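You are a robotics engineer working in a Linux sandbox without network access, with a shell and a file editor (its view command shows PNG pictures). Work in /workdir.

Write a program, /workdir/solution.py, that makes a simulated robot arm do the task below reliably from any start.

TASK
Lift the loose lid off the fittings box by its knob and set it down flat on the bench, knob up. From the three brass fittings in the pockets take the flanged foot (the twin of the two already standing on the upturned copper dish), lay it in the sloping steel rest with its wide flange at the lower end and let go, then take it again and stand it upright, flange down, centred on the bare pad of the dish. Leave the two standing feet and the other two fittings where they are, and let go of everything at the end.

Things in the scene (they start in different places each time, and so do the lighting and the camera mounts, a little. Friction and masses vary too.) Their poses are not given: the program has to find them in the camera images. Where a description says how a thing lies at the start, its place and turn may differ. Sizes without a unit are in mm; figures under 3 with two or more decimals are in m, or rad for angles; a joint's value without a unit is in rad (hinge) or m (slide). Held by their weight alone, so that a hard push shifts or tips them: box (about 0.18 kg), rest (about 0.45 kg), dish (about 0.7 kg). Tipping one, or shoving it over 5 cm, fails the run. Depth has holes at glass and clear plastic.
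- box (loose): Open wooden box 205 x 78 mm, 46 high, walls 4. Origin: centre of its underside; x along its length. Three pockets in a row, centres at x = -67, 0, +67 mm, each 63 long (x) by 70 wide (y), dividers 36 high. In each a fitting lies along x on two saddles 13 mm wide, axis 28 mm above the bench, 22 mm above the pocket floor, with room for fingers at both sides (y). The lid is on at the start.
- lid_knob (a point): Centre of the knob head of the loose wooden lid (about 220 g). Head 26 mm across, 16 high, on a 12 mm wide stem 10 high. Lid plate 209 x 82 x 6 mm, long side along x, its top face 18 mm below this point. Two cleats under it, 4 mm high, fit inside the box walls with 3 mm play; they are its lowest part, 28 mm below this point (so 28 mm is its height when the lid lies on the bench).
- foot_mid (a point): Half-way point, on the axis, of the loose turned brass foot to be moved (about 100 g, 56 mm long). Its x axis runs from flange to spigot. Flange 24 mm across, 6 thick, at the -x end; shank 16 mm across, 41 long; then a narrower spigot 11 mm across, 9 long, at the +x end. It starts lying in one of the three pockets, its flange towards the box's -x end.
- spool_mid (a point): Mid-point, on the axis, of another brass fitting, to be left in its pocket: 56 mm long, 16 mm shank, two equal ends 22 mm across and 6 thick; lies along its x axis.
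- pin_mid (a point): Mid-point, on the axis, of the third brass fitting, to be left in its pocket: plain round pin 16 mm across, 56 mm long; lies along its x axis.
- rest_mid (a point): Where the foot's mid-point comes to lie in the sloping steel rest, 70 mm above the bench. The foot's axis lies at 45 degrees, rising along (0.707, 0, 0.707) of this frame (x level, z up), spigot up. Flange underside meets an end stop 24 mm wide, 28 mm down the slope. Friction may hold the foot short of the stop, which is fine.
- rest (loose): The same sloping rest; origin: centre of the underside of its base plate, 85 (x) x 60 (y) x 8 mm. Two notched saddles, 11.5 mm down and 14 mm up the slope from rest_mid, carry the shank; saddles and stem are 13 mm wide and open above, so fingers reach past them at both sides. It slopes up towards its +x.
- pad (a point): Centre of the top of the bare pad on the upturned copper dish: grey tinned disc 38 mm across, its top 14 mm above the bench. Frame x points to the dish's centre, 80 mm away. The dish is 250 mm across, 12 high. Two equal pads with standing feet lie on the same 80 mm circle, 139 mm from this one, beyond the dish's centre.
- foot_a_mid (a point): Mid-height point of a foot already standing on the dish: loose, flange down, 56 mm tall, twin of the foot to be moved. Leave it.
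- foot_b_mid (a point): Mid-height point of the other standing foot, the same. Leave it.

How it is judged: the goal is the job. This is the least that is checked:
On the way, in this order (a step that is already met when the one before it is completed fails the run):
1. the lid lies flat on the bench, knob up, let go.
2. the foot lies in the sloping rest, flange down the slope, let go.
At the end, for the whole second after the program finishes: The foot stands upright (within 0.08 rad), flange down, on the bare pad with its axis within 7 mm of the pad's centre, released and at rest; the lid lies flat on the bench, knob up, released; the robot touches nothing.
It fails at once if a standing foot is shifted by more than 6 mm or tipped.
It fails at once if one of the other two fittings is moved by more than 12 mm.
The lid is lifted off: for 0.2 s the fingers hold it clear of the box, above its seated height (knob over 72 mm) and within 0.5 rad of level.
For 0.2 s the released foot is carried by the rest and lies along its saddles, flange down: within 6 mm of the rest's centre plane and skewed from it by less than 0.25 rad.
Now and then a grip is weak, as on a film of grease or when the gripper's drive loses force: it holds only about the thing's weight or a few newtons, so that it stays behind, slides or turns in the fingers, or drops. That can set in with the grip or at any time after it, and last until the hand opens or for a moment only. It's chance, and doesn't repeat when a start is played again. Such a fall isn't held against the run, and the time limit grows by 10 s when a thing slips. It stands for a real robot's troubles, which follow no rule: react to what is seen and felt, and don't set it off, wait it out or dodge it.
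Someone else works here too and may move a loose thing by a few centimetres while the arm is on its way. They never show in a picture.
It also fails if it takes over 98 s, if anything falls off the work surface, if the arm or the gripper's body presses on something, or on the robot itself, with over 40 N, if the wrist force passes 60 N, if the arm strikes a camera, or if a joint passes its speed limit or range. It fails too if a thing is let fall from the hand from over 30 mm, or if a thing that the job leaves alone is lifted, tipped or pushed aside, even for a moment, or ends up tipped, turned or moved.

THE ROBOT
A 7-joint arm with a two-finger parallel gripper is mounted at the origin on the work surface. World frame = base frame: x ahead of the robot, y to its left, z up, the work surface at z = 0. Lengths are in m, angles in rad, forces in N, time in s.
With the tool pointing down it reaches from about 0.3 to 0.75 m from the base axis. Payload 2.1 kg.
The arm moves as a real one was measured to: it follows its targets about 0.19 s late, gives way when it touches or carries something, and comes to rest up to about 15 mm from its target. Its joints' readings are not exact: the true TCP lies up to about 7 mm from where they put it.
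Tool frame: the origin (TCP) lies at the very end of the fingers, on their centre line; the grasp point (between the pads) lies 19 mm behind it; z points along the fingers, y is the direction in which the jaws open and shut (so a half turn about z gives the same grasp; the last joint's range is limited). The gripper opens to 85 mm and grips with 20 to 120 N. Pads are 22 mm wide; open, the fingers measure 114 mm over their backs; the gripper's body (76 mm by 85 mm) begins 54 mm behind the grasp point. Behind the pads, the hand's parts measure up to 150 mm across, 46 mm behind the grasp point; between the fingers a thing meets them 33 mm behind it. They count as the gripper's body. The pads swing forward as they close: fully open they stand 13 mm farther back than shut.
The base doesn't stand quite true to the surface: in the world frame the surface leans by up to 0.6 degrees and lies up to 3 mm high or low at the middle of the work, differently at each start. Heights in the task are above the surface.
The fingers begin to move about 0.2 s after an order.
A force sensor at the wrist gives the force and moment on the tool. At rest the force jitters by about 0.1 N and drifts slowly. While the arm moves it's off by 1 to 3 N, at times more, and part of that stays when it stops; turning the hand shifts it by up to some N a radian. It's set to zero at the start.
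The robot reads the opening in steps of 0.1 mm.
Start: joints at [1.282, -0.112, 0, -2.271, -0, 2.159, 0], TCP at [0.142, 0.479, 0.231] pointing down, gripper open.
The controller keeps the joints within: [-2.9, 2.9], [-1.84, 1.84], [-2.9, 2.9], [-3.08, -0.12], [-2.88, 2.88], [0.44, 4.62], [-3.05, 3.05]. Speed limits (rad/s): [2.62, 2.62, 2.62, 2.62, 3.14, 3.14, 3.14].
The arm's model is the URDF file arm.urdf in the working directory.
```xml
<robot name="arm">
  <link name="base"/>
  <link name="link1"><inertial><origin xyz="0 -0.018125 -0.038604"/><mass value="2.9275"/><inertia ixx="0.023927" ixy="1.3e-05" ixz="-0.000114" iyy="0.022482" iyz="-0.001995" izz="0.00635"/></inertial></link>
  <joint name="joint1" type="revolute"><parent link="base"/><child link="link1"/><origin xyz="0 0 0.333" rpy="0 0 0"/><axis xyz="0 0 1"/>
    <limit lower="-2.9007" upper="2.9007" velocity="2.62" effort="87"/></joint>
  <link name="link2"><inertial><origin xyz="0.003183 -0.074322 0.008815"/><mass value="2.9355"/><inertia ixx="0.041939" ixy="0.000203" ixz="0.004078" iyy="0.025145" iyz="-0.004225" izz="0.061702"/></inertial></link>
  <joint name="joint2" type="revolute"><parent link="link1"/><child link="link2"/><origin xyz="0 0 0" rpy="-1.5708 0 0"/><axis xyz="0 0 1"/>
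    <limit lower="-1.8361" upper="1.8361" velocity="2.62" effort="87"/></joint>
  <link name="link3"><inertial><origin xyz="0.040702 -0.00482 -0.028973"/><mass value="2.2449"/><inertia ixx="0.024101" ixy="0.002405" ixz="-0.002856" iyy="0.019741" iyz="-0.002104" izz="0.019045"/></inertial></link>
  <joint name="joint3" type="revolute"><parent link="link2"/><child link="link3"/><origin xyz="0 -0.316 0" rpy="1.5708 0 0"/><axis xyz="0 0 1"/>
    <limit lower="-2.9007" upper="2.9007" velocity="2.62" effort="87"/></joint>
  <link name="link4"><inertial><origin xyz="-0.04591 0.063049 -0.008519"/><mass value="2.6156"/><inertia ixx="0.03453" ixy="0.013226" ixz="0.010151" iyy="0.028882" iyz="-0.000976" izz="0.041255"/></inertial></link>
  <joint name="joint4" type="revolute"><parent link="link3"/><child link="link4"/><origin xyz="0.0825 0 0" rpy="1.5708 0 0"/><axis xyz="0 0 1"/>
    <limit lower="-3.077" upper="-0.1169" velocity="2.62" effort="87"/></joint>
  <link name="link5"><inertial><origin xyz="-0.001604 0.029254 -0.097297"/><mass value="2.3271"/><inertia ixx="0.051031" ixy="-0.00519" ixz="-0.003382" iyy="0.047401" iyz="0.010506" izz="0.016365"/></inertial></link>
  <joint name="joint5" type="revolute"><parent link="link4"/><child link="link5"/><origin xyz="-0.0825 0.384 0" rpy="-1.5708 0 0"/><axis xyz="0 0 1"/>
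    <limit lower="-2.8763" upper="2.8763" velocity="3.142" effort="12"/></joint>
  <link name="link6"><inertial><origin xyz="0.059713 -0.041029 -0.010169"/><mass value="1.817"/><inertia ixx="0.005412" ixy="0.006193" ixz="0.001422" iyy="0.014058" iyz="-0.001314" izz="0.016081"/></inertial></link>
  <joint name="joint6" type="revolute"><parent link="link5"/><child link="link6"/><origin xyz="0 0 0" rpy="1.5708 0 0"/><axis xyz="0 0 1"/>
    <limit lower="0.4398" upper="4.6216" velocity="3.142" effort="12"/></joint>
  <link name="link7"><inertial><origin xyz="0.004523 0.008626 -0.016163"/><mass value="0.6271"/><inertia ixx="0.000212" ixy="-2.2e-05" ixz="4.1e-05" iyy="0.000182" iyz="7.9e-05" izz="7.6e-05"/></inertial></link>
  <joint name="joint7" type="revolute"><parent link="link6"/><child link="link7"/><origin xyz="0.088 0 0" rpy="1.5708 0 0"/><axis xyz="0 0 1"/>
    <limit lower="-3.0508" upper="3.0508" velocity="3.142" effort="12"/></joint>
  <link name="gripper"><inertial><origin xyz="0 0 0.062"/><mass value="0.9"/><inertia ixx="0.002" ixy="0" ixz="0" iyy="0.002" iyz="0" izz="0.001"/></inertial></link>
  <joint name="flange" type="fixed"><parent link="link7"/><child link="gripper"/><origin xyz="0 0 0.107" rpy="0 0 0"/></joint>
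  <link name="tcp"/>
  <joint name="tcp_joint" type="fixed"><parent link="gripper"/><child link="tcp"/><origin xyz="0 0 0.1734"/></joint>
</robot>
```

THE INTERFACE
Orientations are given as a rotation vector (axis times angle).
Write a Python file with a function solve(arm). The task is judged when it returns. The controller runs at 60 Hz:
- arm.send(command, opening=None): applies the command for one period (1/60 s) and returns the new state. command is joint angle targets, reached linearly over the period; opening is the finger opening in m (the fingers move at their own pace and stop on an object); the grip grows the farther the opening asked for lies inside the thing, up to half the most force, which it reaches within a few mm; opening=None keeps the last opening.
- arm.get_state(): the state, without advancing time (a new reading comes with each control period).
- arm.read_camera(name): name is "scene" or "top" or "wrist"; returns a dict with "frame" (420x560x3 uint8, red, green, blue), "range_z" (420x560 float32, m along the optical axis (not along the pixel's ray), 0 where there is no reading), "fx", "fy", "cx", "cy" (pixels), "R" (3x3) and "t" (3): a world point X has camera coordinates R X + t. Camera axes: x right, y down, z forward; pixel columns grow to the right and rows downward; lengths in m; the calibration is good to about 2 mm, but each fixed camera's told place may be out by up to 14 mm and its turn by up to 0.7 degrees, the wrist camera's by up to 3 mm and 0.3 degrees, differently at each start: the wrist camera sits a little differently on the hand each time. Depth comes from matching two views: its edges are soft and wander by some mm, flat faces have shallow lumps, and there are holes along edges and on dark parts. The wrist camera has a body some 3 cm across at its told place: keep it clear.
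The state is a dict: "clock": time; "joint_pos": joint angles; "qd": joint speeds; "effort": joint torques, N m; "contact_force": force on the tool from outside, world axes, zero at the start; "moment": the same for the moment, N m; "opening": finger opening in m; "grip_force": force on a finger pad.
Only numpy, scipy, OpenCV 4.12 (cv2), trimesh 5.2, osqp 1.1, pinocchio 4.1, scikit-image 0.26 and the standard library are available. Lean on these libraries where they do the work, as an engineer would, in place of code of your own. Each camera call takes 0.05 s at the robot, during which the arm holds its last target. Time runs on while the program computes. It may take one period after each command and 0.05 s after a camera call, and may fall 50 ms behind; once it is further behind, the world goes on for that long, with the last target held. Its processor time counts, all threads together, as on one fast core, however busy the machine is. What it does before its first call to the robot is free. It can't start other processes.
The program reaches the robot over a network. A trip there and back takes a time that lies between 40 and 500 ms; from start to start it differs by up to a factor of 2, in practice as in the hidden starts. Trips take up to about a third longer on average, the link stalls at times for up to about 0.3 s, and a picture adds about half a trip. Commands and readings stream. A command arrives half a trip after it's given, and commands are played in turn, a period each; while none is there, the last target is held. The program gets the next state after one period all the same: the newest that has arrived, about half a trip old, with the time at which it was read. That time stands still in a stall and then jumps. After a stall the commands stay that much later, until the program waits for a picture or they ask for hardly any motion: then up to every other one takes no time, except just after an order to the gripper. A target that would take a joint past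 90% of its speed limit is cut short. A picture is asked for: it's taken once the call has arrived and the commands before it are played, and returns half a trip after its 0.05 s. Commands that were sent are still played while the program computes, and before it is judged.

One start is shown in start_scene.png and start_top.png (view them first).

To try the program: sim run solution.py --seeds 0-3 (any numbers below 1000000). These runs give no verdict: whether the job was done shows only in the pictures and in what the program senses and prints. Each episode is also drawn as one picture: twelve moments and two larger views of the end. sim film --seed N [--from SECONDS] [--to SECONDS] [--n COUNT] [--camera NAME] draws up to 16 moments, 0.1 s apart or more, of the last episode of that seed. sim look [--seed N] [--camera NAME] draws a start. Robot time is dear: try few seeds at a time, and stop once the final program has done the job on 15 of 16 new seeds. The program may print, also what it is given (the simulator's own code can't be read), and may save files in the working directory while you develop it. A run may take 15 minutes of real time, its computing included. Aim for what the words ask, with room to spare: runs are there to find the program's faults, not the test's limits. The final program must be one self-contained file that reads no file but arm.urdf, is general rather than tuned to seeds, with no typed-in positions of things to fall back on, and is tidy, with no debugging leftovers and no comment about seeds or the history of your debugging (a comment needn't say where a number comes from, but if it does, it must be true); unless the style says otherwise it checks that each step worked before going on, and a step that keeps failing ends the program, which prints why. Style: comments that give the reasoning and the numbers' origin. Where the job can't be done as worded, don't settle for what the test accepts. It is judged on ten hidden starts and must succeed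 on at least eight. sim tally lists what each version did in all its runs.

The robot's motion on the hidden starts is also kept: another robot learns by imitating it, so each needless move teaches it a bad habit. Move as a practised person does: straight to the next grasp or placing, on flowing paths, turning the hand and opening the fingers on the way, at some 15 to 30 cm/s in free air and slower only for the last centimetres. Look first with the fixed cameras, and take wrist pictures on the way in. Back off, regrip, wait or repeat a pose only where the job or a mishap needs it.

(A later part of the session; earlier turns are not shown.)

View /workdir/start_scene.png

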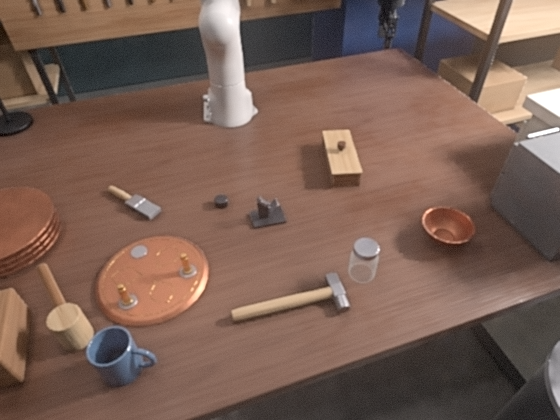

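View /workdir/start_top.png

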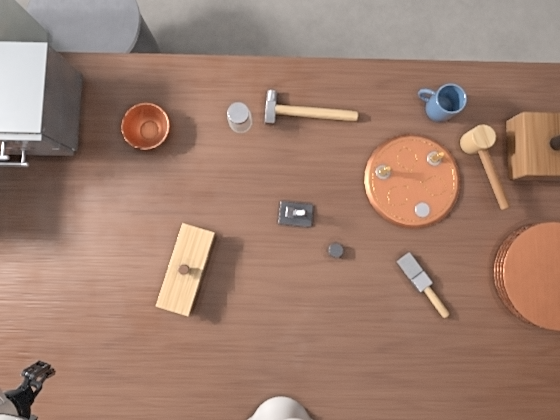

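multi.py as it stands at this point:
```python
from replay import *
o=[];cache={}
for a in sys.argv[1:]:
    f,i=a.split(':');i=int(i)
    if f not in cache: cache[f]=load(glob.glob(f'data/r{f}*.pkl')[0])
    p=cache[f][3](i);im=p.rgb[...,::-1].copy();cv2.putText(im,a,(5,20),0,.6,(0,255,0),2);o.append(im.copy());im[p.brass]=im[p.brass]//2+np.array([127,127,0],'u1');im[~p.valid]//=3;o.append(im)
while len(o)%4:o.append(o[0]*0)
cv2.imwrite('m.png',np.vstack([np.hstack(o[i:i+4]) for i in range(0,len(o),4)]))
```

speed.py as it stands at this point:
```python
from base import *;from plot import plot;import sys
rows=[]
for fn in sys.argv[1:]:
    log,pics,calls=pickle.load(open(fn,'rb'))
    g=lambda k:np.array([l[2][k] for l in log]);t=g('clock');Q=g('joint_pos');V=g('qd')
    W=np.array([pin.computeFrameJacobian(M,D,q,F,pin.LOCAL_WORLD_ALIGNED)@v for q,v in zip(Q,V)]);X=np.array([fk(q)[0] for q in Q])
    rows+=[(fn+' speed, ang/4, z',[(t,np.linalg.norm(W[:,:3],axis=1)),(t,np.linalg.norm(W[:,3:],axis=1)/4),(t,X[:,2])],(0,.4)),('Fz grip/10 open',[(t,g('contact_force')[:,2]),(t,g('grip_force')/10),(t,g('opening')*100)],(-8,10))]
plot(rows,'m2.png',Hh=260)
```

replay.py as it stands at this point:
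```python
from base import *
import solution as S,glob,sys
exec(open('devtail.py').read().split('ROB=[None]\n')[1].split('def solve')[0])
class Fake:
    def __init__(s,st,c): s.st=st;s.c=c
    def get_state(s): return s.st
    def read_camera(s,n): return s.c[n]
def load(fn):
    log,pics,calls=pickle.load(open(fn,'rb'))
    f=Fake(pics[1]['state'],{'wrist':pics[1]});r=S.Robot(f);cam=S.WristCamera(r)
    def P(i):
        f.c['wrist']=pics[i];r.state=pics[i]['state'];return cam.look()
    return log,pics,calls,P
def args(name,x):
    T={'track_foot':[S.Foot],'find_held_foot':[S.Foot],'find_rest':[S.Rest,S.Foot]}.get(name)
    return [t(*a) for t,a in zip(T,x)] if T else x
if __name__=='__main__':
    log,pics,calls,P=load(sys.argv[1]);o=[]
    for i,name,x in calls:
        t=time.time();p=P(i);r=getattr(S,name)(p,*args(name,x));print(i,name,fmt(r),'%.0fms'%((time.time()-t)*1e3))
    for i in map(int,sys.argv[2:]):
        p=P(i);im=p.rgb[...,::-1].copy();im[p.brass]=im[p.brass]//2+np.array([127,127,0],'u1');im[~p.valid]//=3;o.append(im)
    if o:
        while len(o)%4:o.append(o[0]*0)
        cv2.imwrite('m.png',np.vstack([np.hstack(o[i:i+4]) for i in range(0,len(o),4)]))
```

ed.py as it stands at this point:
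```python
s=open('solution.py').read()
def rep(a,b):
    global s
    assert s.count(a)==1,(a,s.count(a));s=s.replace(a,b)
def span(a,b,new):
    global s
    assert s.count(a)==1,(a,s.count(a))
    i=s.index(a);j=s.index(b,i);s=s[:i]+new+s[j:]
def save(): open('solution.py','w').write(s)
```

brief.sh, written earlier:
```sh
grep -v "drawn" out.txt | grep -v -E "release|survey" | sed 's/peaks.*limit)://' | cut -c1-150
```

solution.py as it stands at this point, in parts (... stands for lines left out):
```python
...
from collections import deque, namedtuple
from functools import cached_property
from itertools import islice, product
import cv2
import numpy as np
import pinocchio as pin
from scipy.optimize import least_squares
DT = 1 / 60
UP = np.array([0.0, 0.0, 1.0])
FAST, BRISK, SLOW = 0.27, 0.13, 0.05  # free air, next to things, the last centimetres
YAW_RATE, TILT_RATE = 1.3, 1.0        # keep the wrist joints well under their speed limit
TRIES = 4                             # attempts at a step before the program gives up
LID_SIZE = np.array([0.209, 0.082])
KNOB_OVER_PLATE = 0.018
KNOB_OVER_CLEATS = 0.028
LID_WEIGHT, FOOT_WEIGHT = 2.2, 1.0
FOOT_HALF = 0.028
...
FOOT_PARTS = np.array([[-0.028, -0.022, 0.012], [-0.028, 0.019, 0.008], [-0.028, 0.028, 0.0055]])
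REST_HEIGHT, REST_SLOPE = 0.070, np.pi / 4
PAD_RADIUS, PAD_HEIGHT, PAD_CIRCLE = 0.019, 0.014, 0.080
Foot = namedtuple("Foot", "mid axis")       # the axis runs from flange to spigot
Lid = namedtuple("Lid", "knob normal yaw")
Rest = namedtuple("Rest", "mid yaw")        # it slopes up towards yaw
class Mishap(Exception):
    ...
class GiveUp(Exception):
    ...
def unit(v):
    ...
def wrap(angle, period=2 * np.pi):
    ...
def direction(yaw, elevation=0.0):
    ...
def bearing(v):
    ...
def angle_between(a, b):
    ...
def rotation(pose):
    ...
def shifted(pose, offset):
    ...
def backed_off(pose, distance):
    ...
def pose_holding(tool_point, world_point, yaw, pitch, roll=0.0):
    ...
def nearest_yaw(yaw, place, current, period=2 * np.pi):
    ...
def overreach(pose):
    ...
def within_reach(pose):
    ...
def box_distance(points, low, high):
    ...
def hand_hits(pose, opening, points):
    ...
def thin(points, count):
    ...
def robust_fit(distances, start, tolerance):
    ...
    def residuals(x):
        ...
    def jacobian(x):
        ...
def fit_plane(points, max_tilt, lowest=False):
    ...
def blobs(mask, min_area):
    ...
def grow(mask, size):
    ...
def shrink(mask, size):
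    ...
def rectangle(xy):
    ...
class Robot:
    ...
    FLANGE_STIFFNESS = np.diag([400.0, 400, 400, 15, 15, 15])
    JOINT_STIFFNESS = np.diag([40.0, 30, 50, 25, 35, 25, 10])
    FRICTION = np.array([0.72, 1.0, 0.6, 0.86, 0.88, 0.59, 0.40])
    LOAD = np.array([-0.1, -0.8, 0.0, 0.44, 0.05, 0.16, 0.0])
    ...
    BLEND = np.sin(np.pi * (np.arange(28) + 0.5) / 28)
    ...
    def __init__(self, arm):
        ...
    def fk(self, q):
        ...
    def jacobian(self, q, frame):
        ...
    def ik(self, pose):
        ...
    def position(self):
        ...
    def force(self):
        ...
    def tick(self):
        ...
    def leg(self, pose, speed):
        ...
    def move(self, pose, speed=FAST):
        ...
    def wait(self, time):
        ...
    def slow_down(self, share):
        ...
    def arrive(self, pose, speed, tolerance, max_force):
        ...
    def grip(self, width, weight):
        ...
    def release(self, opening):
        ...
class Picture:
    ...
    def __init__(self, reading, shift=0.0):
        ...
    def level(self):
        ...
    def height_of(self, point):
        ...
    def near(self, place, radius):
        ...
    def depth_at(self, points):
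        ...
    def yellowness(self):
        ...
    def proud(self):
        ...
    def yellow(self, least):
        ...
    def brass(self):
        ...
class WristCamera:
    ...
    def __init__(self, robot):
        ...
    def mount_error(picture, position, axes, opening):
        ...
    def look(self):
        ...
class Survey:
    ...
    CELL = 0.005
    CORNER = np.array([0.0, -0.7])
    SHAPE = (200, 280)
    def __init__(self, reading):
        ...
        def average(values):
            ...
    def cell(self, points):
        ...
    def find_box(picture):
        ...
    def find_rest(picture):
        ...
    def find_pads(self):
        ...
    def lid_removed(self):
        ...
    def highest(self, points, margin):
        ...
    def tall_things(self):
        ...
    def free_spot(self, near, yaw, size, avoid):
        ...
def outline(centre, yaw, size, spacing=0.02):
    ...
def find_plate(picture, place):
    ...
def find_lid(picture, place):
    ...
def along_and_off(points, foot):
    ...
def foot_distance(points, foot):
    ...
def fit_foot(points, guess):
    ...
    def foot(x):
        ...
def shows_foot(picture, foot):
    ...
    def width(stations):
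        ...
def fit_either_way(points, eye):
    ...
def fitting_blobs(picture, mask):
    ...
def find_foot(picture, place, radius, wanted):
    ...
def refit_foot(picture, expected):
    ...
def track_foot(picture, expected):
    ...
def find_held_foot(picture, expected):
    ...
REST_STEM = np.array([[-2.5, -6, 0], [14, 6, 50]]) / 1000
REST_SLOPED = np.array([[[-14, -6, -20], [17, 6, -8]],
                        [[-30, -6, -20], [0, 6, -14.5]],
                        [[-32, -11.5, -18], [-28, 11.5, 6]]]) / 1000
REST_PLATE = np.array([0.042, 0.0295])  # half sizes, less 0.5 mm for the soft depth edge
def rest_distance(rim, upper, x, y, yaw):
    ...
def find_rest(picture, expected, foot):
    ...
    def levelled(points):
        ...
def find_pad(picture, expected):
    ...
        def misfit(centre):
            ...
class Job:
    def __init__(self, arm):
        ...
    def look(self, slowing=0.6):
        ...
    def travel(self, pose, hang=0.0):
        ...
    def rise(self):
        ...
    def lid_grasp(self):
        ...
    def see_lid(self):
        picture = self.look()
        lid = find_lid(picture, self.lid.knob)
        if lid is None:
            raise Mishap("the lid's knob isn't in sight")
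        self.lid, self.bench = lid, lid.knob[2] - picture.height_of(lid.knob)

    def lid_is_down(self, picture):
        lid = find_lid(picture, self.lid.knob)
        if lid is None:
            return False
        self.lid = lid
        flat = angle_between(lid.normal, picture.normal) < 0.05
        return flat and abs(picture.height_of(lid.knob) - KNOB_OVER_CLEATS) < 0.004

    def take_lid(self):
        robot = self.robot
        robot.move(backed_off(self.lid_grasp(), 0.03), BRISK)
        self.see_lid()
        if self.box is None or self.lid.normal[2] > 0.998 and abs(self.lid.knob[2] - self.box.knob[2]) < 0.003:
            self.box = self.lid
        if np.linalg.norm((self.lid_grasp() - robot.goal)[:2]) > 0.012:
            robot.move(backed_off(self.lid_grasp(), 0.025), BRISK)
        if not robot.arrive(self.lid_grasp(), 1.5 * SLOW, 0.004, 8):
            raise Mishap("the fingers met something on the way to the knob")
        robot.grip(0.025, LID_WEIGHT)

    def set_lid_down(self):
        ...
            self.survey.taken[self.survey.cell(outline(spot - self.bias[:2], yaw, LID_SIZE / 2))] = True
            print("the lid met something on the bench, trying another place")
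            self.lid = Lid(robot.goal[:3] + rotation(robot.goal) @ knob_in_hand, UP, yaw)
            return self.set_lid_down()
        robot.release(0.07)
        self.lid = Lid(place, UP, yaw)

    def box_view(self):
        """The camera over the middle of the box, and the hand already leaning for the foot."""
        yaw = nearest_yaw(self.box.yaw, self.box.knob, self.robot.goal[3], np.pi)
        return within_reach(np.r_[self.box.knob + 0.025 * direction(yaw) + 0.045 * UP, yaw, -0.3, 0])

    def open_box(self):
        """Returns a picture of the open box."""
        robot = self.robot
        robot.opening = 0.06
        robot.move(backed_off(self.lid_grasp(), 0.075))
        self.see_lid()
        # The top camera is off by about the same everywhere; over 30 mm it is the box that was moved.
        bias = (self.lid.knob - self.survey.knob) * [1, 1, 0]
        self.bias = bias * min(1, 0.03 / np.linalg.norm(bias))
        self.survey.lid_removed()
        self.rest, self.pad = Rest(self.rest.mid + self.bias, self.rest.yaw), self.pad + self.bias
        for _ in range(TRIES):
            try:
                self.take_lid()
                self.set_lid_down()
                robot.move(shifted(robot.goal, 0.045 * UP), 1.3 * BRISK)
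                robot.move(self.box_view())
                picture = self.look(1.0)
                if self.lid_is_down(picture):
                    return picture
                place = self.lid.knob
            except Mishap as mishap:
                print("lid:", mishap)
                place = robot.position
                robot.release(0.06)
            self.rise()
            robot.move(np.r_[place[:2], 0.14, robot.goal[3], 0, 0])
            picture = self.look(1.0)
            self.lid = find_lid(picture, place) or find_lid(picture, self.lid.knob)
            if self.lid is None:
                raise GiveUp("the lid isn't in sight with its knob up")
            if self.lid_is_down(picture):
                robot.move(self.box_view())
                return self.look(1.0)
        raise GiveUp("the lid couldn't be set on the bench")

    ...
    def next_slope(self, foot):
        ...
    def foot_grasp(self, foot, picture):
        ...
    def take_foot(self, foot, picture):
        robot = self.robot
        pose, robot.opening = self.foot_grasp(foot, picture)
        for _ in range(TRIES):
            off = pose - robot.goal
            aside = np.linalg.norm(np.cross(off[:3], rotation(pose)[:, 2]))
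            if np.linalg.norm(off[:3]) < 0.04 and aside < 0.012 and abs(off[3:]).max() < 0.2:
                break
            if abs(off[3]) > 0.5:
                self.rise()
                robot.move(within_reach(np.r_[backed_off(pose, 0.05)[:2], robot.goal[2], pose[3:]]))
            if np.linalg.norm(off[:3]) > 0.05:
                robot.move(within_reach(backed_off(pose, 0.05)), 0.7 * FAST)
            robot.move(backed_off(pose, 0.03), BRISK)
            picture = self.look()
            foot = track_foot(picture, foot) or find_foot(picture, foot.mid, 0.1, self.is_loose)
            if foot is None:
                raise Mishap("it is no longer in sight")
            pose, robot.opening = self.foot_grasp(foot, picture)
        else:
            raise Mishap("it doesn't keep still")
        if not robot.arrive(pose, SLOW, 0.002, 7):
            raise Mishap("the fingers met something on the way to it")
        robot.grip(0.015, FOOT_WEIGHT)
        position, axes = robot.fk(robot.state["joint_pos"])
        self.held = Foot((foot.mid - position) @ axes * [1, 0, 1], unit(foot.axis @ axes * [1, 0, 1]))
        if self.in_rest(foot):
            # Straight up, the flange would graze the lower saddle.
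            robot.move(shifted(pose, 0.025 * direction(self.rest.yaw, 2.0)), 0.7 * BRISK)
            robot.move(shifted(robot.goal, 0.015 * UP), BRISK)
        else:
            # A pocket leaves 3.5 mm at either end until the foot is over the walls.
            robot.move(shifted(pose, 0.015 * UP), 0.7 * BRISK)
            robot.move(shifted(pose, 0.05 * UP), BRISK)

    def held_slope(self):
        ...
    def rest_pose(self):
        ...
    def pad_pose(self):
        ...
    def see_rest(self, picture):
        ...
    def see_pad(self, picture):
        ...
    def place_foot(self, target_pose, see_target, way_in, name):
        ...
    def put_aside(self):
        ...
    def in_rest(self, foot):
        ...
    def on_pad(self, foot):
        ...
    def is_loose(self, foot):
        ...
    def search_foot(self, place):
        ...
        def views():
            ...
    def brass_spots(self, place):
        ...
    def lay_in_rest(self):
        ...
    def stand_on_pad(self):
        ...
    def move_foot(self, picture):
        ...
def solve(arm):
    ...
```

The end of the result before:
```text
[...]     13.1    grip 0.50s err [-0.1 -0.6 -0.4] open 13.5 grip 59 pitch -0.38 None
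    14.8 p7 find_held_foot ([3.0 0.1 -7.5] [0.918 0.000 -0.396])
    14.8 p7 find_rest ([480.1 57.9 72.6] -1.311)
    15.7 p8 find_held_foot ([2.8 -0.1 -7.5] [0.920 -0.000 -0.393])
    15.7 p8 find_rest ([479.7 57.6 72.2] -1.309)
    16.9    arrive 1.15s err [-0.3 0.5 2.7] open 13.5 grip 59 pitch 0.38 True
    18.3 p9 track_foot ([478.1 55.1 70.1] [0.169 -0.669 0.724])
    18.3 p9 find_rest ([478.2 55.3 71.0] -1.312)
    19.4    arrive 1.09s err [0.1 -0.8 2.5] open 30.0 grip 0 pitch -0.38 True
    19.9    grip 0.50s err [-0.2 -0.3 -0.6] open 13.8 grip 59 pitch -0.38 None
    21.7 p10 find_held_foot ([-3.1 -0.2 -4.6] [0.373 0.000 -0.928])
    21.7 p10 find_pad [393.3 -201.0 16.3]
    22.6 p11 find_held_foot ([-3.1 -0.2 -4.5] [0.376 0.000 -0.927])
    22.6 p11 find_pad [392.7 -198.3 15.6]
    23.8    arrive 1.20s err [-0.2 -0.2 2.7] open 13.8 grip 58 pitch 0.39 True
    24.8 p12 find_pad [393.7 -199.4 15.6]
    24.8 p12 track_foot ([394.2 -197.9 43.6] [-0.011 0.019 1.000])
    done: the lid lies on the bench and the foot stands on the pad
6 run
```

```bash
cd /workdir; python3 multi.py 618:5 620:5 618:8 599:5; python3 speed.py data/r620*.pkl data/r507*.pkl; python3 - <<'E'
from replay import *
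for f in('618_214','620_370'):
    log,pics,calls,P=load(f'data/r{f}.pkl');p=P(5);print(p.tcp,p.tool_axes[2],log[pics[5]['i']-1][3])
    for pts in S.fitting_blobs(p,p.yellow(6)): print(len(pts),[(fmt(f),round(e,2),S.shows_foot(p,f)) for f,e in S.fit_either_way(pts,p.eye)])
E
```

View /workdir/m.png

View /workdir/m2.png

```text
[0.6172 0.1979 0.1052] [-0.3067  0.0208 -0.9516] [ 0.6491  0.2081  0.1225 -0.2968 -0.3     0.    ]
1550 [('([564.4 232.3 33.7] [0.967 -0.251 0.041])', np.float64(0.88), np.False_), ('([561.5 232.1 34.3] [-0.966 0.245 0.076])', np.float64(0.88), np.False_)]
1525 [('([627.4 212.7 34.5] [-0.955 0.297 0.017])', np.float64(0.94), np.False_), ('([628.6 212.1 34.6] [0.955 -0.293 0.045])', np.float64(0.94), np.False_)]
1037 [('([681.8 195.3 35.6] [-0.955 0.286 0.078])', np.float64(0.87), np.False_), ('([678.9 196.2 35.8] [0.956 -0.285 -0.076])', np.float64(0.87), np.False_)]
[0.6335 0.3504 0.1263] [-0.0438  0.0004 -0.999 ] [ 0.6483  0.3595  0.1226 -0.0912 -0.05    0.    ]
2954 [('([490.5 228.9 10.2] [0.090 0.994 0.068])', np.float64(0.65), np.False_), ('([490.5 228.6 10.2] [-0.076 -0.995 0.067])', np.float64(0.64), np.False_)]
1831 [('([558.8 366.1 33.9] [0.996 -0.092 0.012])', np.float64(0.97), np.True_), ('([557.5 366.6 34.4] [-0.987 0.143 0.072])', np.float64(0.75), np.False_)]
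1438 [('([626.7 359.9 35.0] [0.994 -0.099 0.050])', np.float64(0.92), np.False_), ('([625.9 360.1 35.0] [-0.994 0.105 0.020])', np.float64(0.91), np.False_)]
1255 [('([693.8 353.2 35.7] [0.995 -0.084 0.046])', np.float64(0.89), np.False_), ('([691.3 353.9 35.9] [-0.988 0.139 0.060])', np.float64(0.85), np.False_)]
```

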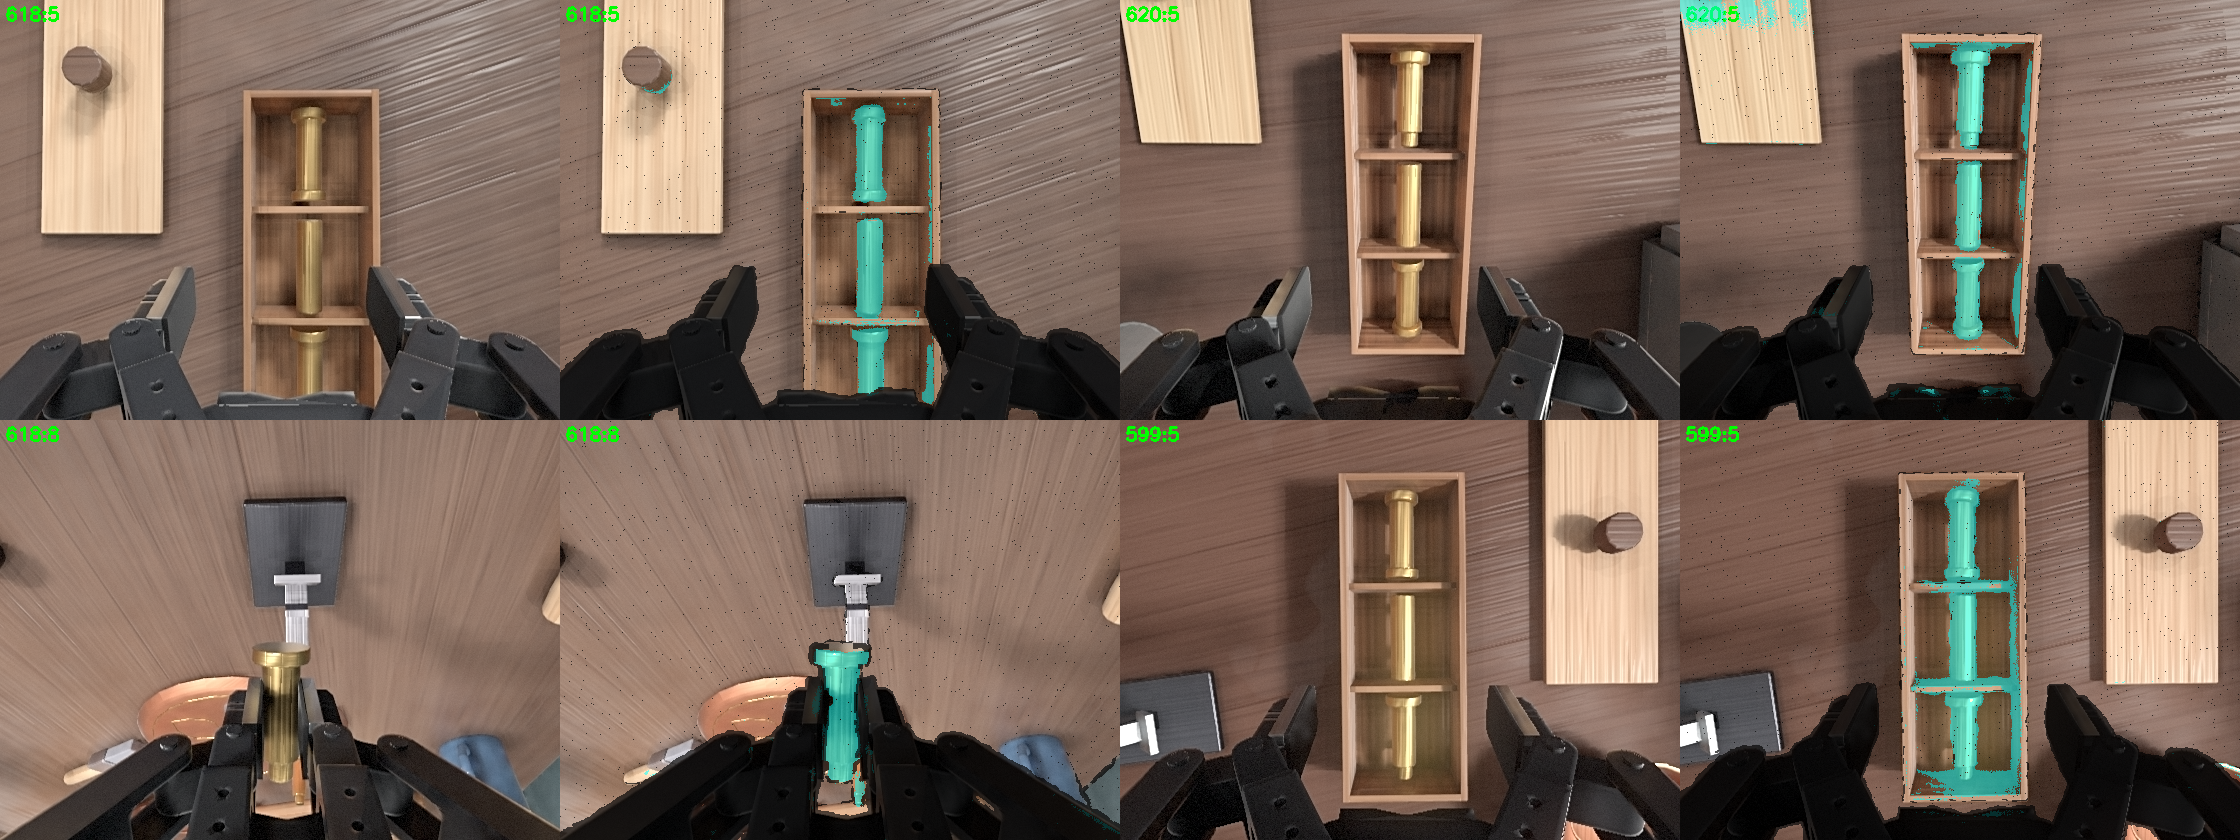

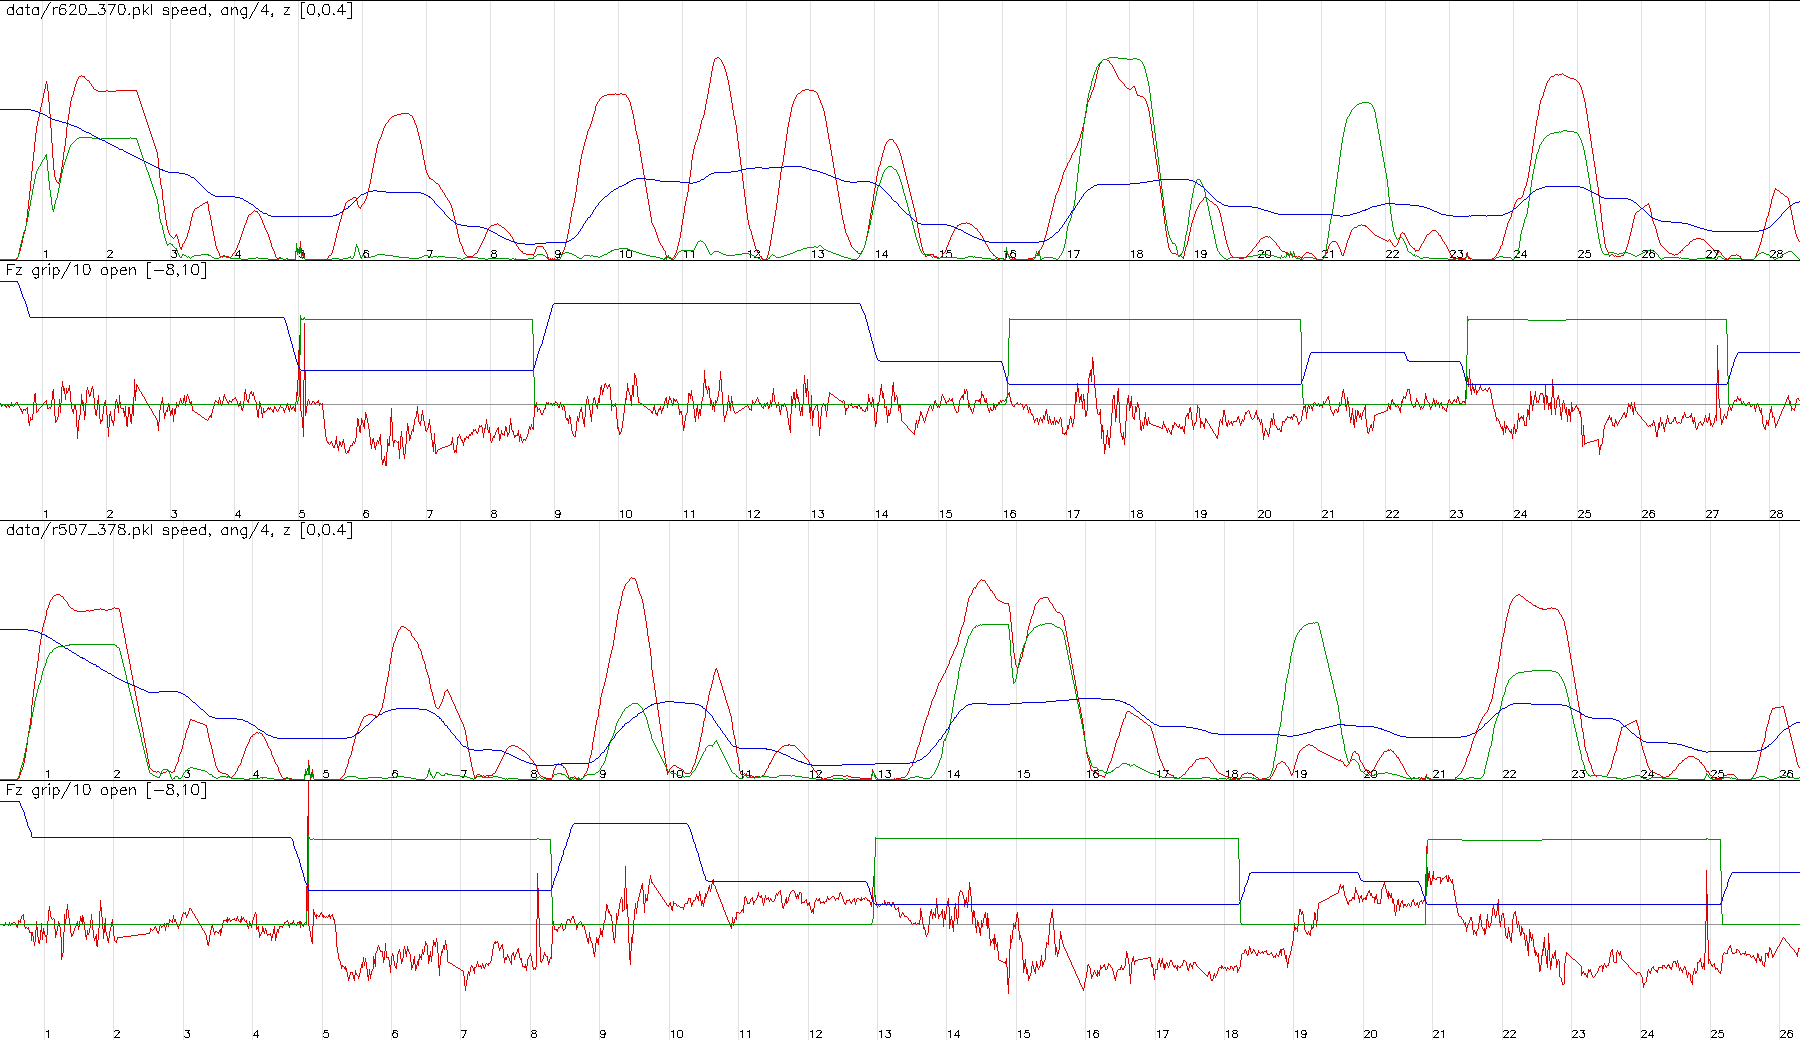

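```bash
cd /workdir; python3 - <<'E'
from ed import *
span("    def lid_is_down","    def take_lid",'''    def lid_is_down(self, picture):
        """Whether the lid's plate is level and, on its cleats, 10 mm over the bench."""
        plate = find_plate(picture, self.lid.knob)
        if plate is None:
            return False
        origin, normal, _ = plate
        height = KNOB_OVER_CLEATS - KNOB_OVER_PLATE
        return angle_between(normal, picture.normal) < 0.05 and abs(picture.height_of(origin) - height) < 0.003

''')
span("    def box_view","    def open_box",'''    def look_into_box(self):
        """A picture from where all three pockets show past the hand."""
        robot = self.robot
        yaw = nearest_yaw(self.box.yaw, self.box.knob, robot.goal[3], np.pi)
        view = within_reach(np.r_[self.box.knob + 0.018 * direction(yaw) + 0.045 * UP, yaw, -0.15, 0])
        robot.move(view + (robot.goal - view) * min(1, 0.02 / np.linalg.norm((robot.goal - view)[:3])))
        robot.move(view, BRISK)
        return self.look(0.9)

''')
rep('''                robot.move(self.box_view())
                picture = self.look(1.0)
''','''                picture = self.look_into_box()
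''')
rep('''                robot.move(self.box_view())
                return self.look(1.0)
''','''                return self.look_into_box()
''')
rep("robot.arrive(pose, SLOW, 0.002, 7)","robot.arrive(pose, SLOW, 0.0028, 7)")
save()
E
cat > hook.py <<'E'
def HOOK(a):
    st=dict(n=0,t=None);g=Robot.grip;snd=a.send
    def grip(s,*x):
        g(s,*x);st['n']+=1
        if st['n'] in DROPS: st['t']=a.t+DROPS[st['n']];st['o']=s.state['opening']+.006
    Robot.grip=grip
    def send(q,o=None):
        if st['t'] and st['t']<a.t<st['t']+.35 and o==0: o=st['o']
        return snd(q,o)
    a.send=send
E
cat > inj.sh <<'E'
(cat solution.py devtail.py hook.py; echo "DROPS=$2") > dev$1.py; sim run dev$1.py --seeds $1 > out$1.txt
E
sh inj.sh 12 "{1:.55,3:.6,5:1.0}" & sh inj.sh 13 "{1:.95,3:1.3}" & sh inj.sh 14 "{2:2.4,4:2.2}" & sh inj.sh 15 "{1:1.25,4:1.6}" & wait; cat out1[2-5].txt > out.txt; sh brief.sh
```

```text
seed 12: ran (52.08 s, 0.11 s of it while the program computed)
   {'wrist_N': 4.29, 'joint_speed': 0.5}
  printed:
    id 547_454
    2.2 p2 find_lid ([549.7 445.3 74.3] [-0.023 0.011 1.000] 2.993)
    3.1 p3 find_lid ([549.6 444.8 74.0] [-0.023 0.013 1.000] 2.994)
    4.2    arrive 1.13s err [-1.1 -1.9 2.9] open 60.0 grip 0 pitch 0.00 True
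    4.8    grip 0.63s err [-0.4 -1.3 -1.5] open 23.8 grip 59 pitch 0.00 None
    lid: it slipped out of the fingers
    7.7 p4 find_lid ([548.3 440.7 74.1] [-0.023 0.009 1.000] 2.983)
    8.7 p5 find_lid ([548.4 443.6 74.0] [-0.024 0.012 1.000] 2.982)
    9.8    arrive 1.16s err [-1.2 -2.5 2.1] open 60.0 grip 0 pitch 0.00 True
    10.5    grip 0.63s err [1.2 -0.4 0.1] open 23.6 grip 59 pitch 0.00 None
    14.0    arrive 0.98s err [-1.8 -1.5 1.9] open 23.6 grip 59 pitch -0.00 True
    16.0 p7 find_foot ([552.1 442.5 30.5] [0.990 -0.142 0.027])
    16.9 p8 track_foot ([553.2 442.5 30.5] [0.990 -0.142 0.021])
    18.2    arrive 1.28s err [0.6 -1.3 2.3] open 30.0 grip 0 pitch -0.27 True
    18.7    grip 0.50s err [0.3 -0.3 -1.0] open 13.6 grip 60 pitch -0.27 None
    foot: it slipped out of the fingers
    20.4 p9 find_foot ([552.5 440.2 30.0] [0.990 -0.136 0.025])
    21.5 p10 track_foot ([552.8 441.5 30.5] [0.988 -0.152 0.023])
    22.8    arrive 1.29s err [0.7 -1.3 2.2] open 30.0 grip 0 pitch -0.27 True
    23.3    grip 0.50s err [0.2 -0.3 -1.0] open 13.6 grip 60 pitch -0.27 None
    25.8 p11 find_held_foot ([1.0 0.4 -7.6] [0.957 0.000 -0.290])
    25.8 p11 find_rest ([663.0 20.6 77.2] -1.386)
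    26.7 p12 find_held_foot ([0.9 0.2 -7.7] [0.957 0.000 -0.289])
    26.7 p12 find_rest ([663.0 20.6 77.3] -1.396)
    27.8    arrive 1.12s err [-1.6 0.8 2.1] open 14.1 grip 44 pitch 0.49 True
    29.4 p13 track_foot ([661.0 19.0 74.9] [0.122 -0.675 0.728])
    29.4 p13 find_rest ([660.6 19.1 75.4] -1.386)
    30.6    arrive 1.18s err [-0.0 -1.0 2.5] open 30.0 grip 0 pitch -0.38 True
    31.1    grip 0.53s err [-0.1 -0.5 -0.9] open 13.9 grip 59 pitch -0.38 None
    32.8 p14 find_held_foot None
    32.8 p14 find_pad [646.0 -219.1 22.1]
    foot: it slipped out of the fingers
    34.8 p15 find_foot ([618.5 -142.7 13.6] [-0.471 -0.878 -0.081])
    36.6 p16 track_foot ([621.3 -138.8 14.9] [-0.488 -0.868 -0.088])
    38.0    arrive 1.38s err [-2.3 -0.6 1.9] open 30.0 grip 0 pitch -0.44 True
    38.5    grip 0.50s err [0.4 0.2 -0.0] open 13.4 grip 59 pitch -0.44 None
    40.3 p17 find_held_foot ([8.9 -0.0 -7.6] [0.940 -0.000 -0.341])
    40.3 p17 find_rest ([662.9 20.0 77.0] -1.388)
    41.2 p18 find_held_foot ([8.6 0.1 -7.6] [0.939 -0.000 -0.343])
    41.2 p18 find_rest ([663.2 20.8 77.3] -1.390)
    42.3    arrive 1.11s err [-1.5 0.6 2.4] open 13.4 grip 59 pitch 0.44 True
    43.8 p19 track_foot ([661.1 19.0 74.8] [0.125 -0.676 0.727])
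    43.8 p19 find_rest ([660.6 19.0 75.4] -1.387)
    44.9    arrive 1.08s err [0.0 -1.0 2.6] open 30.0 grip 0 pitch -0.38 True
    45.4    grip 0.50s err [-0.1 -0.3 -0.9] open 13.9 grip 59 pitch -0.38 None
    47.1 p20 find_held_foot ([-3.3 -0.1 -5.1] [0.380 0.000 -0.925])
    47.1 p20 find_pad [645.9 -219.5 22.1]
    48.0 p21 find_held_foot ([-3.4 -0.1 -5.0] [0.379 -0.000 -0.925])
    48.0 p21 find_pad [645.8 -218.4 21.9]
    49.1    arrive 1.19s err [-1.4 0.5 1.2] open 13.9 grip 58 pitch 0.39 True
    50.2 p22 find_pad [646.2 -218.5 22.1]
    50.2 p22 track_foot ([645.7 -218.4 50.2] [0.008 0.021 1.000])
    done: the lid lies on the bench and the foot stands on the pad
1 run
seed 13: ran (41.06 s)
   {'wrist_N': 9.43, 'joint_speed': 0.54}; upsets: ['rest was moved 32 mm at 2.6 s']
  printed:
    id 530_224
    2.4 p2 find_lid ([520.5 211.9 74.7] [-0.004 0.004 1.000] 2.879)
    3.2 p3 find_lid ([519.8 211.0 74.5] [-0.005 0.001 1.000] 2.884)
    4.4    arrive 1.16s err [-1.4 -1.2 3.0] open 60.0 grip 0 pitch 0.00 True
    5.0    grip 0.63s err [-0.7 -1.0 -1.0] open 23.6 grip 60 pitch 0.00 None
    lid: it slipped out of the fingers
    8.5 p4 find_lid ([534.2 296.8 33.0] [-0.008 0.003 1.000] 2.884)
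    9.9 p5 find_foot ([520.8 208.9 31.1] [0.965 -0.263 0.003])
    10.8 p6 track_foot ([520.8 209.0 31.0] [0.966 -0.258 0.009])
    12.1    arrive 1.32s err [1.7 -0.6 2.2] open 30.0 grip 0 pitch -0.39 True
    12.6    grip 0.50s err [1.0 -0.1 -0.6] open 13.6 grip 60 pitch -0.39 None
    14.5 p7 find_held_foot ([1.6 0.2 -7.3] [0.923 -0.000 -0.386])
    14.5 p7 find_rest ([694.9 76.4 75.0] -1.158)
    15.4 p8 find_held_foot ([1.1 0.3 -7.2] [0.922 0.000 -0.386])
    15.4 p8 find_rest ([694.1 77.2 74.9] -1.151)
    16.5    arrive 1.10s err [-0.2 0.6 2.6] open 13.6 grip 60 pitch 0.39 True
    17.9 p9 track_foot ([692.6 74.9 72.5] [0.280 -0.635 0.720])
    17.9 p9 find_rest ([692.7 74.9 73.2] -1.153)
    19.0    arrive 1.07s err [0.4 -1.2 2.7] open 30.0 grip 0 pitch -0.38 True
    19.5    grip 0.51s err [-0.0 -0.6 -1.2] open 13.9 grip 59 pitch -0.38 None
    foot: it slipped out of the fingers
    23.7 p10 find_foot ([556.9 -145.2 23.2] [-0.035 -0.996 -0.078])
    25.2 p11 track_foot ([558.4 -145.8 23.0] [-0.086 -0.992 -0.088])
    26.5    arrive 1.26s err [-0.6 -1.9 2.2] open 30.0 grip 0 pitch -0.61 True
    27.0    grip 0.50s err [-0.1 -1.3 2.4] open 13.5 grip 59 pitch -0.61 None
    28.9 p12 find_held_foot ([-4.1 -0.2 -1.6] [0.852 0.000 -0.524])
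    28.9 p12 find_rest ([693.6 76.1 74.3] -1.164)
    29.8 p13 find_held_foot ([-4.2 -0.2 -1.4] [0.853 0.000 -0.522])
    29.8 p13 find_rest ([693.8 77.3 74.6] -1.157)
    31.0    arrive 1.24s err [-1.4 -0.5 -0.3] open 13.5 grip 58 pitch 0.24 True
    32.3 p14 track_foot ([692.8 74.8 72.5] [0.283 -0.637 0.717])
    32.3 p14 find_rest ([692.6 74.8 73.2] -1.157)
    33.4    arrive 1.09s err [0.3 -0.9 2.8] open 30.0 grip 0 pitch -0.39 True
    33.9    grip 0.50s err [-0.0 -0.3 -0.8] open 13.9 grip 59 pitch -0.39 None
    36.2 p15 find_held_foot ([-3.2 0.1 -4.9] [0.377 -0.000 -0.926])
    36.2 p15 find_pad [483.9 -256.7 17.4]
    37.0 p16 find_held_foot ([-3.3 -0.1 -4.9] [0.378 -0.000 -0.926])
    37.0 p16 find_pad [483.7 -256.0 17.1]
    38.1    arrive 1.14s err [-1.0 0.6 3.0] open 13.9 grip 58 pitch 0.39 True
    39.2 p17 find_pad [484.2 -256.2 17.1]
    39.2 p17 track_foot ([484.0 -256.0 45.1] [0.013 0.004 1.000])
    done: the lid lies on the bench and the foot stands on the pad
1 run
seed 14: ran (57.94 s, 0.11 s of it while the program computed)
   {'wrist_N': 4.54, 'joint_speed': 0.58}
  printed:
    id 588_386
    2.4 p2 find_lid ([600.4 372.4 74.5] [-0.020 0.013 1.000] 0.125)
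    3.3 p3 find_lid ([600.0 371.0 74.0] [-0.019 0.012 1.000] 0.122)
    4.4    arrive 1.14s err [-1.1 -1.6 2.8] open 60.0 grip 0 pitch 0.00 True
    5.0    grip 0.63s err [-0.4 -1.1 -1.6] open 23.8 grip 60 pitch 0.00 None
    8.3    arrive 0.90s err [-0.7 -2.2 2.8] open 23.8 grip 59 pitch 0.00 True
    10.3 p5 find_foot ([535.5 360.8 29.5] [0.992 0.128 0.017])
    11.4 p6 track_foot ([535.3 363.0 29.8] [0.993 0.119 0.016])
    12.7    arrive 1.29s err [2.4 -0.6 1.9] open 30.0 grip 0 pitch -0.38 True
    13.2    grip 0.50s err [0.8 -0.2 -1.3] open 13.6 grip 59 pitch -0.38 None
    15.3 p7 find_held_foot ([2.2 0.0 -8.6] [0.916 0.000 -0.400])
    15.3 p7 find_rest ([508.6 127.8 73.6] -1.466)
    16.2 p8 find_held_foot None
    16.2 p8 find_rest ([508.6 127.8 73.4] -1.472)
    16.4    arrive 0.23s err [-2.2 9.2 21.9] open 0.0 grip 0 pitch 0.37 None
    foot: it slipped out of the fingers
    18.2 p9 find_foot ([441.7 159.3 10.0] [-0.434 0.893 -0.121])
    22.1 p10 track_foot ([443.8 165.7 12.0] [-0.445 0.889 -0.111])
    23.3    arrive 1.28s err [-0.8 -0.4 2.6] open 30.0 grip 0 pitch -0.45 True
    23.9    grip 0.52s err [1.2 0.9 0.3] open 13.1 grip 60 pitch -0.45 None
    27.4 p11 find_held_foot ([-0.1 -0.1 0.2] [0.929 0.000 -0.369])
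    27.4 p11 find_rest ([508.2 128.0 73.5] -1.476)
    28.3 p12 find_held_foot ([-0.2 0.0 0.3] [0.929 0.000 -0.369])
    28.3 p12 find_rest ([508.8 127.5 73.6] -1.472)
    29.4    arrive 1.12s err [-0.8 0.7 2.8] open 12.6 grip 60 pitch 0.41 True
    30.9 p13 track_foot ([506.8 126.3 71.9] [0.055 -0.695 0.716])
    30.9 p13 find_rest ([507.0 126.5 72.6] -1.479)
    32.0    arrive 1.09s err [-0.4 -1.0 2.5] open 30.0 grip 0 pitch -0.39 True
    32.5    grip 0.50s err [-0.2 -0.4 -0.7] open 13.9 grip 59 pitch -0.39 None
    34.5 p14 find_held_foot ([-3.6 0.0 -4.8] [0.372 -0.000 -0.928])
    34.5 p14 find_pad [556.7 -180.7 19.1]
    35.3 p15 find_held_foot ([-45.8 -21.6 33.7] [0.996 0.000 0.088])
    35.3 p15 find_pad [556.5 -180.1 19.0]
    foot: it slipped out of the fingers
    37.4 p16 find_foot ([571.6 -135.5 24.5] [0.137 0.983 -0.120])
    40.8 p17 track_foot ([576.7 -134.0 26.5] [0.139 0.984 -0.108])
    42.1    arrive 1.29s err [-1.7 0.6 2.5] open 30.0 grip 0 pitch -0.18 True
    42.6    grip 0.50s err [1.0 0.3 0.1] open 13.5 grip 59 pitch -0.18 None
    45.6 p18 find_held_foot ([4.4 0.1 -6.2] [0.998 -0.000 -0.064])
    45.6 p18 find_rest ([506.5 128.3 73.0] -1.465)
    46.6 p19 find_held_foot ([4.4 0.1 -6.2] [0.998 0.000 -0.060])
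    46.6 p19 find_rest ([509.2 128.5 73.6] -1.480)
    47.7    arrive 1.12s err [-0.7 0.9 2.7] open 13.5 grip 59 pitch 0.73 True
    49.5 p20 track_foot ([506.9 126.2 72.0] [0.048 -0.694 0.718])
    49.5 p20 find_rest ([507.0 126.5 72.6] -1.473)
    50.6    arrive 1.08s err [-0.5 -0.6 2.7] open 30.0 grip 0 pitch -0.38 True
    51.1    grip 0.50s err [-0.3 -0.6 -0.7] open 13.9 grip 59 pitch -0.38 None
    53.1 p21 find_held_foot ([-3.6 0.1 -4.8] [0.377 0.000 -0.926])
    53.1 p21 find_pad [556.8 -180.6 19.0]
    53.9 p22 find_held_foot ([-3.9 0.1 -4.7] [0.373 -0.000 -0.928])
    53.9 p22 find_pad [556.5 -180.2 18.9]
    55.1    arrive 1.12s err [-0.9 0.3 2.9] open 13.9 grip 59 pitch 0.38 True
    56.1 p23 find_pad [557.1 -180.3 19.1]
    56.1 p23 track_foot ([556.4 -180.1 47.0] [-0.005 0.011 1.000])
    done: the lid lies on the bench and the foot stands on the pad
1 run
seed 15: ran (37.32 s, 0.57 s of it while the program computed)
   {'wrist_N': 4.62, 'joint_speed': 0.44}
  printed:
    id 479_420
    2.0 p2 find_lid ([483.6 414.6 76.1] [-0.023 -0.001 1.000] 3.110)
    2.8 p3 find_lid ([484.0 414.1 75.5] [-0.021 -0.003 1.000] 3.106)
    3.9    arrive 1.12s err [-1.1 -2.2 2.5] open 60.0 grip 0 pitch 0.00 True
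    4.5    grip 0.61s err [-0.4 -1.6 -1.2] open 23.6 grip 59 pitch 0.00 None
    lid: it slipped out of the fingers
    6.5 p4 find_lid ([485.1 413.8 75.5] [-0.021 0.000 1.000] 3.105)
    7.3 p5 find_lid ([484.9 414.2 75.4] [-0.021 -0.001 1.000] 3.110)
    8.5    arrive 1.12s err [-1.1 -1.8 2.6] open 60.0 grip 0 pitch 0.00 True
    9.1    grip 0.62s err [-0.5 -1.2 -1.1] open 23.6 grip 59 pitch 0.00 None
    12.2    arrive 0.97s err [-1.1 -1.7 3.1] open 23.2 grip 59 pitch -0.00 True
    14.1 p7 find_foot ([488.1 412.3 32.2] [1.000 -0.025 0.017])
    15.0 p8 track_foot ([487.6 412.2 31.5] [0.999 -0.027 0.025])
    16.5    arrive 1.52s err [0.2 -2.7 -1.9] open 30.0 grip 0 pitch -0.53 True
    17.0    grip 0.48s err [1.2 -0.6 0.6] open 13.5 grip 59 pitch -0.53 None
    19.2 p9 find_held_foot ([-5.1 -0.1 -1.7] [0.849 0.000 -0.528])
    19.2 p9 find_rest ([645.0 106.0 74.2] -1.579)
    20.0 p10 find_held_foot ([-5.2 0.0 -1.7] [0.848 0.000 -0.530])
    20.0 p10 find_rest ([645.0 106.3 74.1] -1.573)
    21.1    arrive 1.07s err [-1.1 0.7 2.8] open 13.5 grip 59 pitch 0.23 True
    22.4 p11 track_foot ([643.4 105.2 71.9] [-0.013 -0.699 0.715])
    22.4 p11 find_rest ([643.5 105.3 72.7] -1.567)
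    23.4    arrive 1.03s err [-0.6 -1.4 2.3] open 30.0 grip 0 pitch -0.39 True
    23.9    grip 0.50s err [-0.2 -0.5 -1.1] open 13.9 grip 59 pitch -0.39 None
    26.1 p12 find_held_foot None
    26.1 p12 find_pad [594.6 -241.6 15.3]
    foot: it slipped out of the fingers
    28.0 p13 find_foot None
    29.2 p14 find_foot None
    30.6 p15 find_foot None
    34.4 p18 find_foot None
    35.6 p19 find_foot None
    stopped: the foot is nowhere in sight
1 run
```

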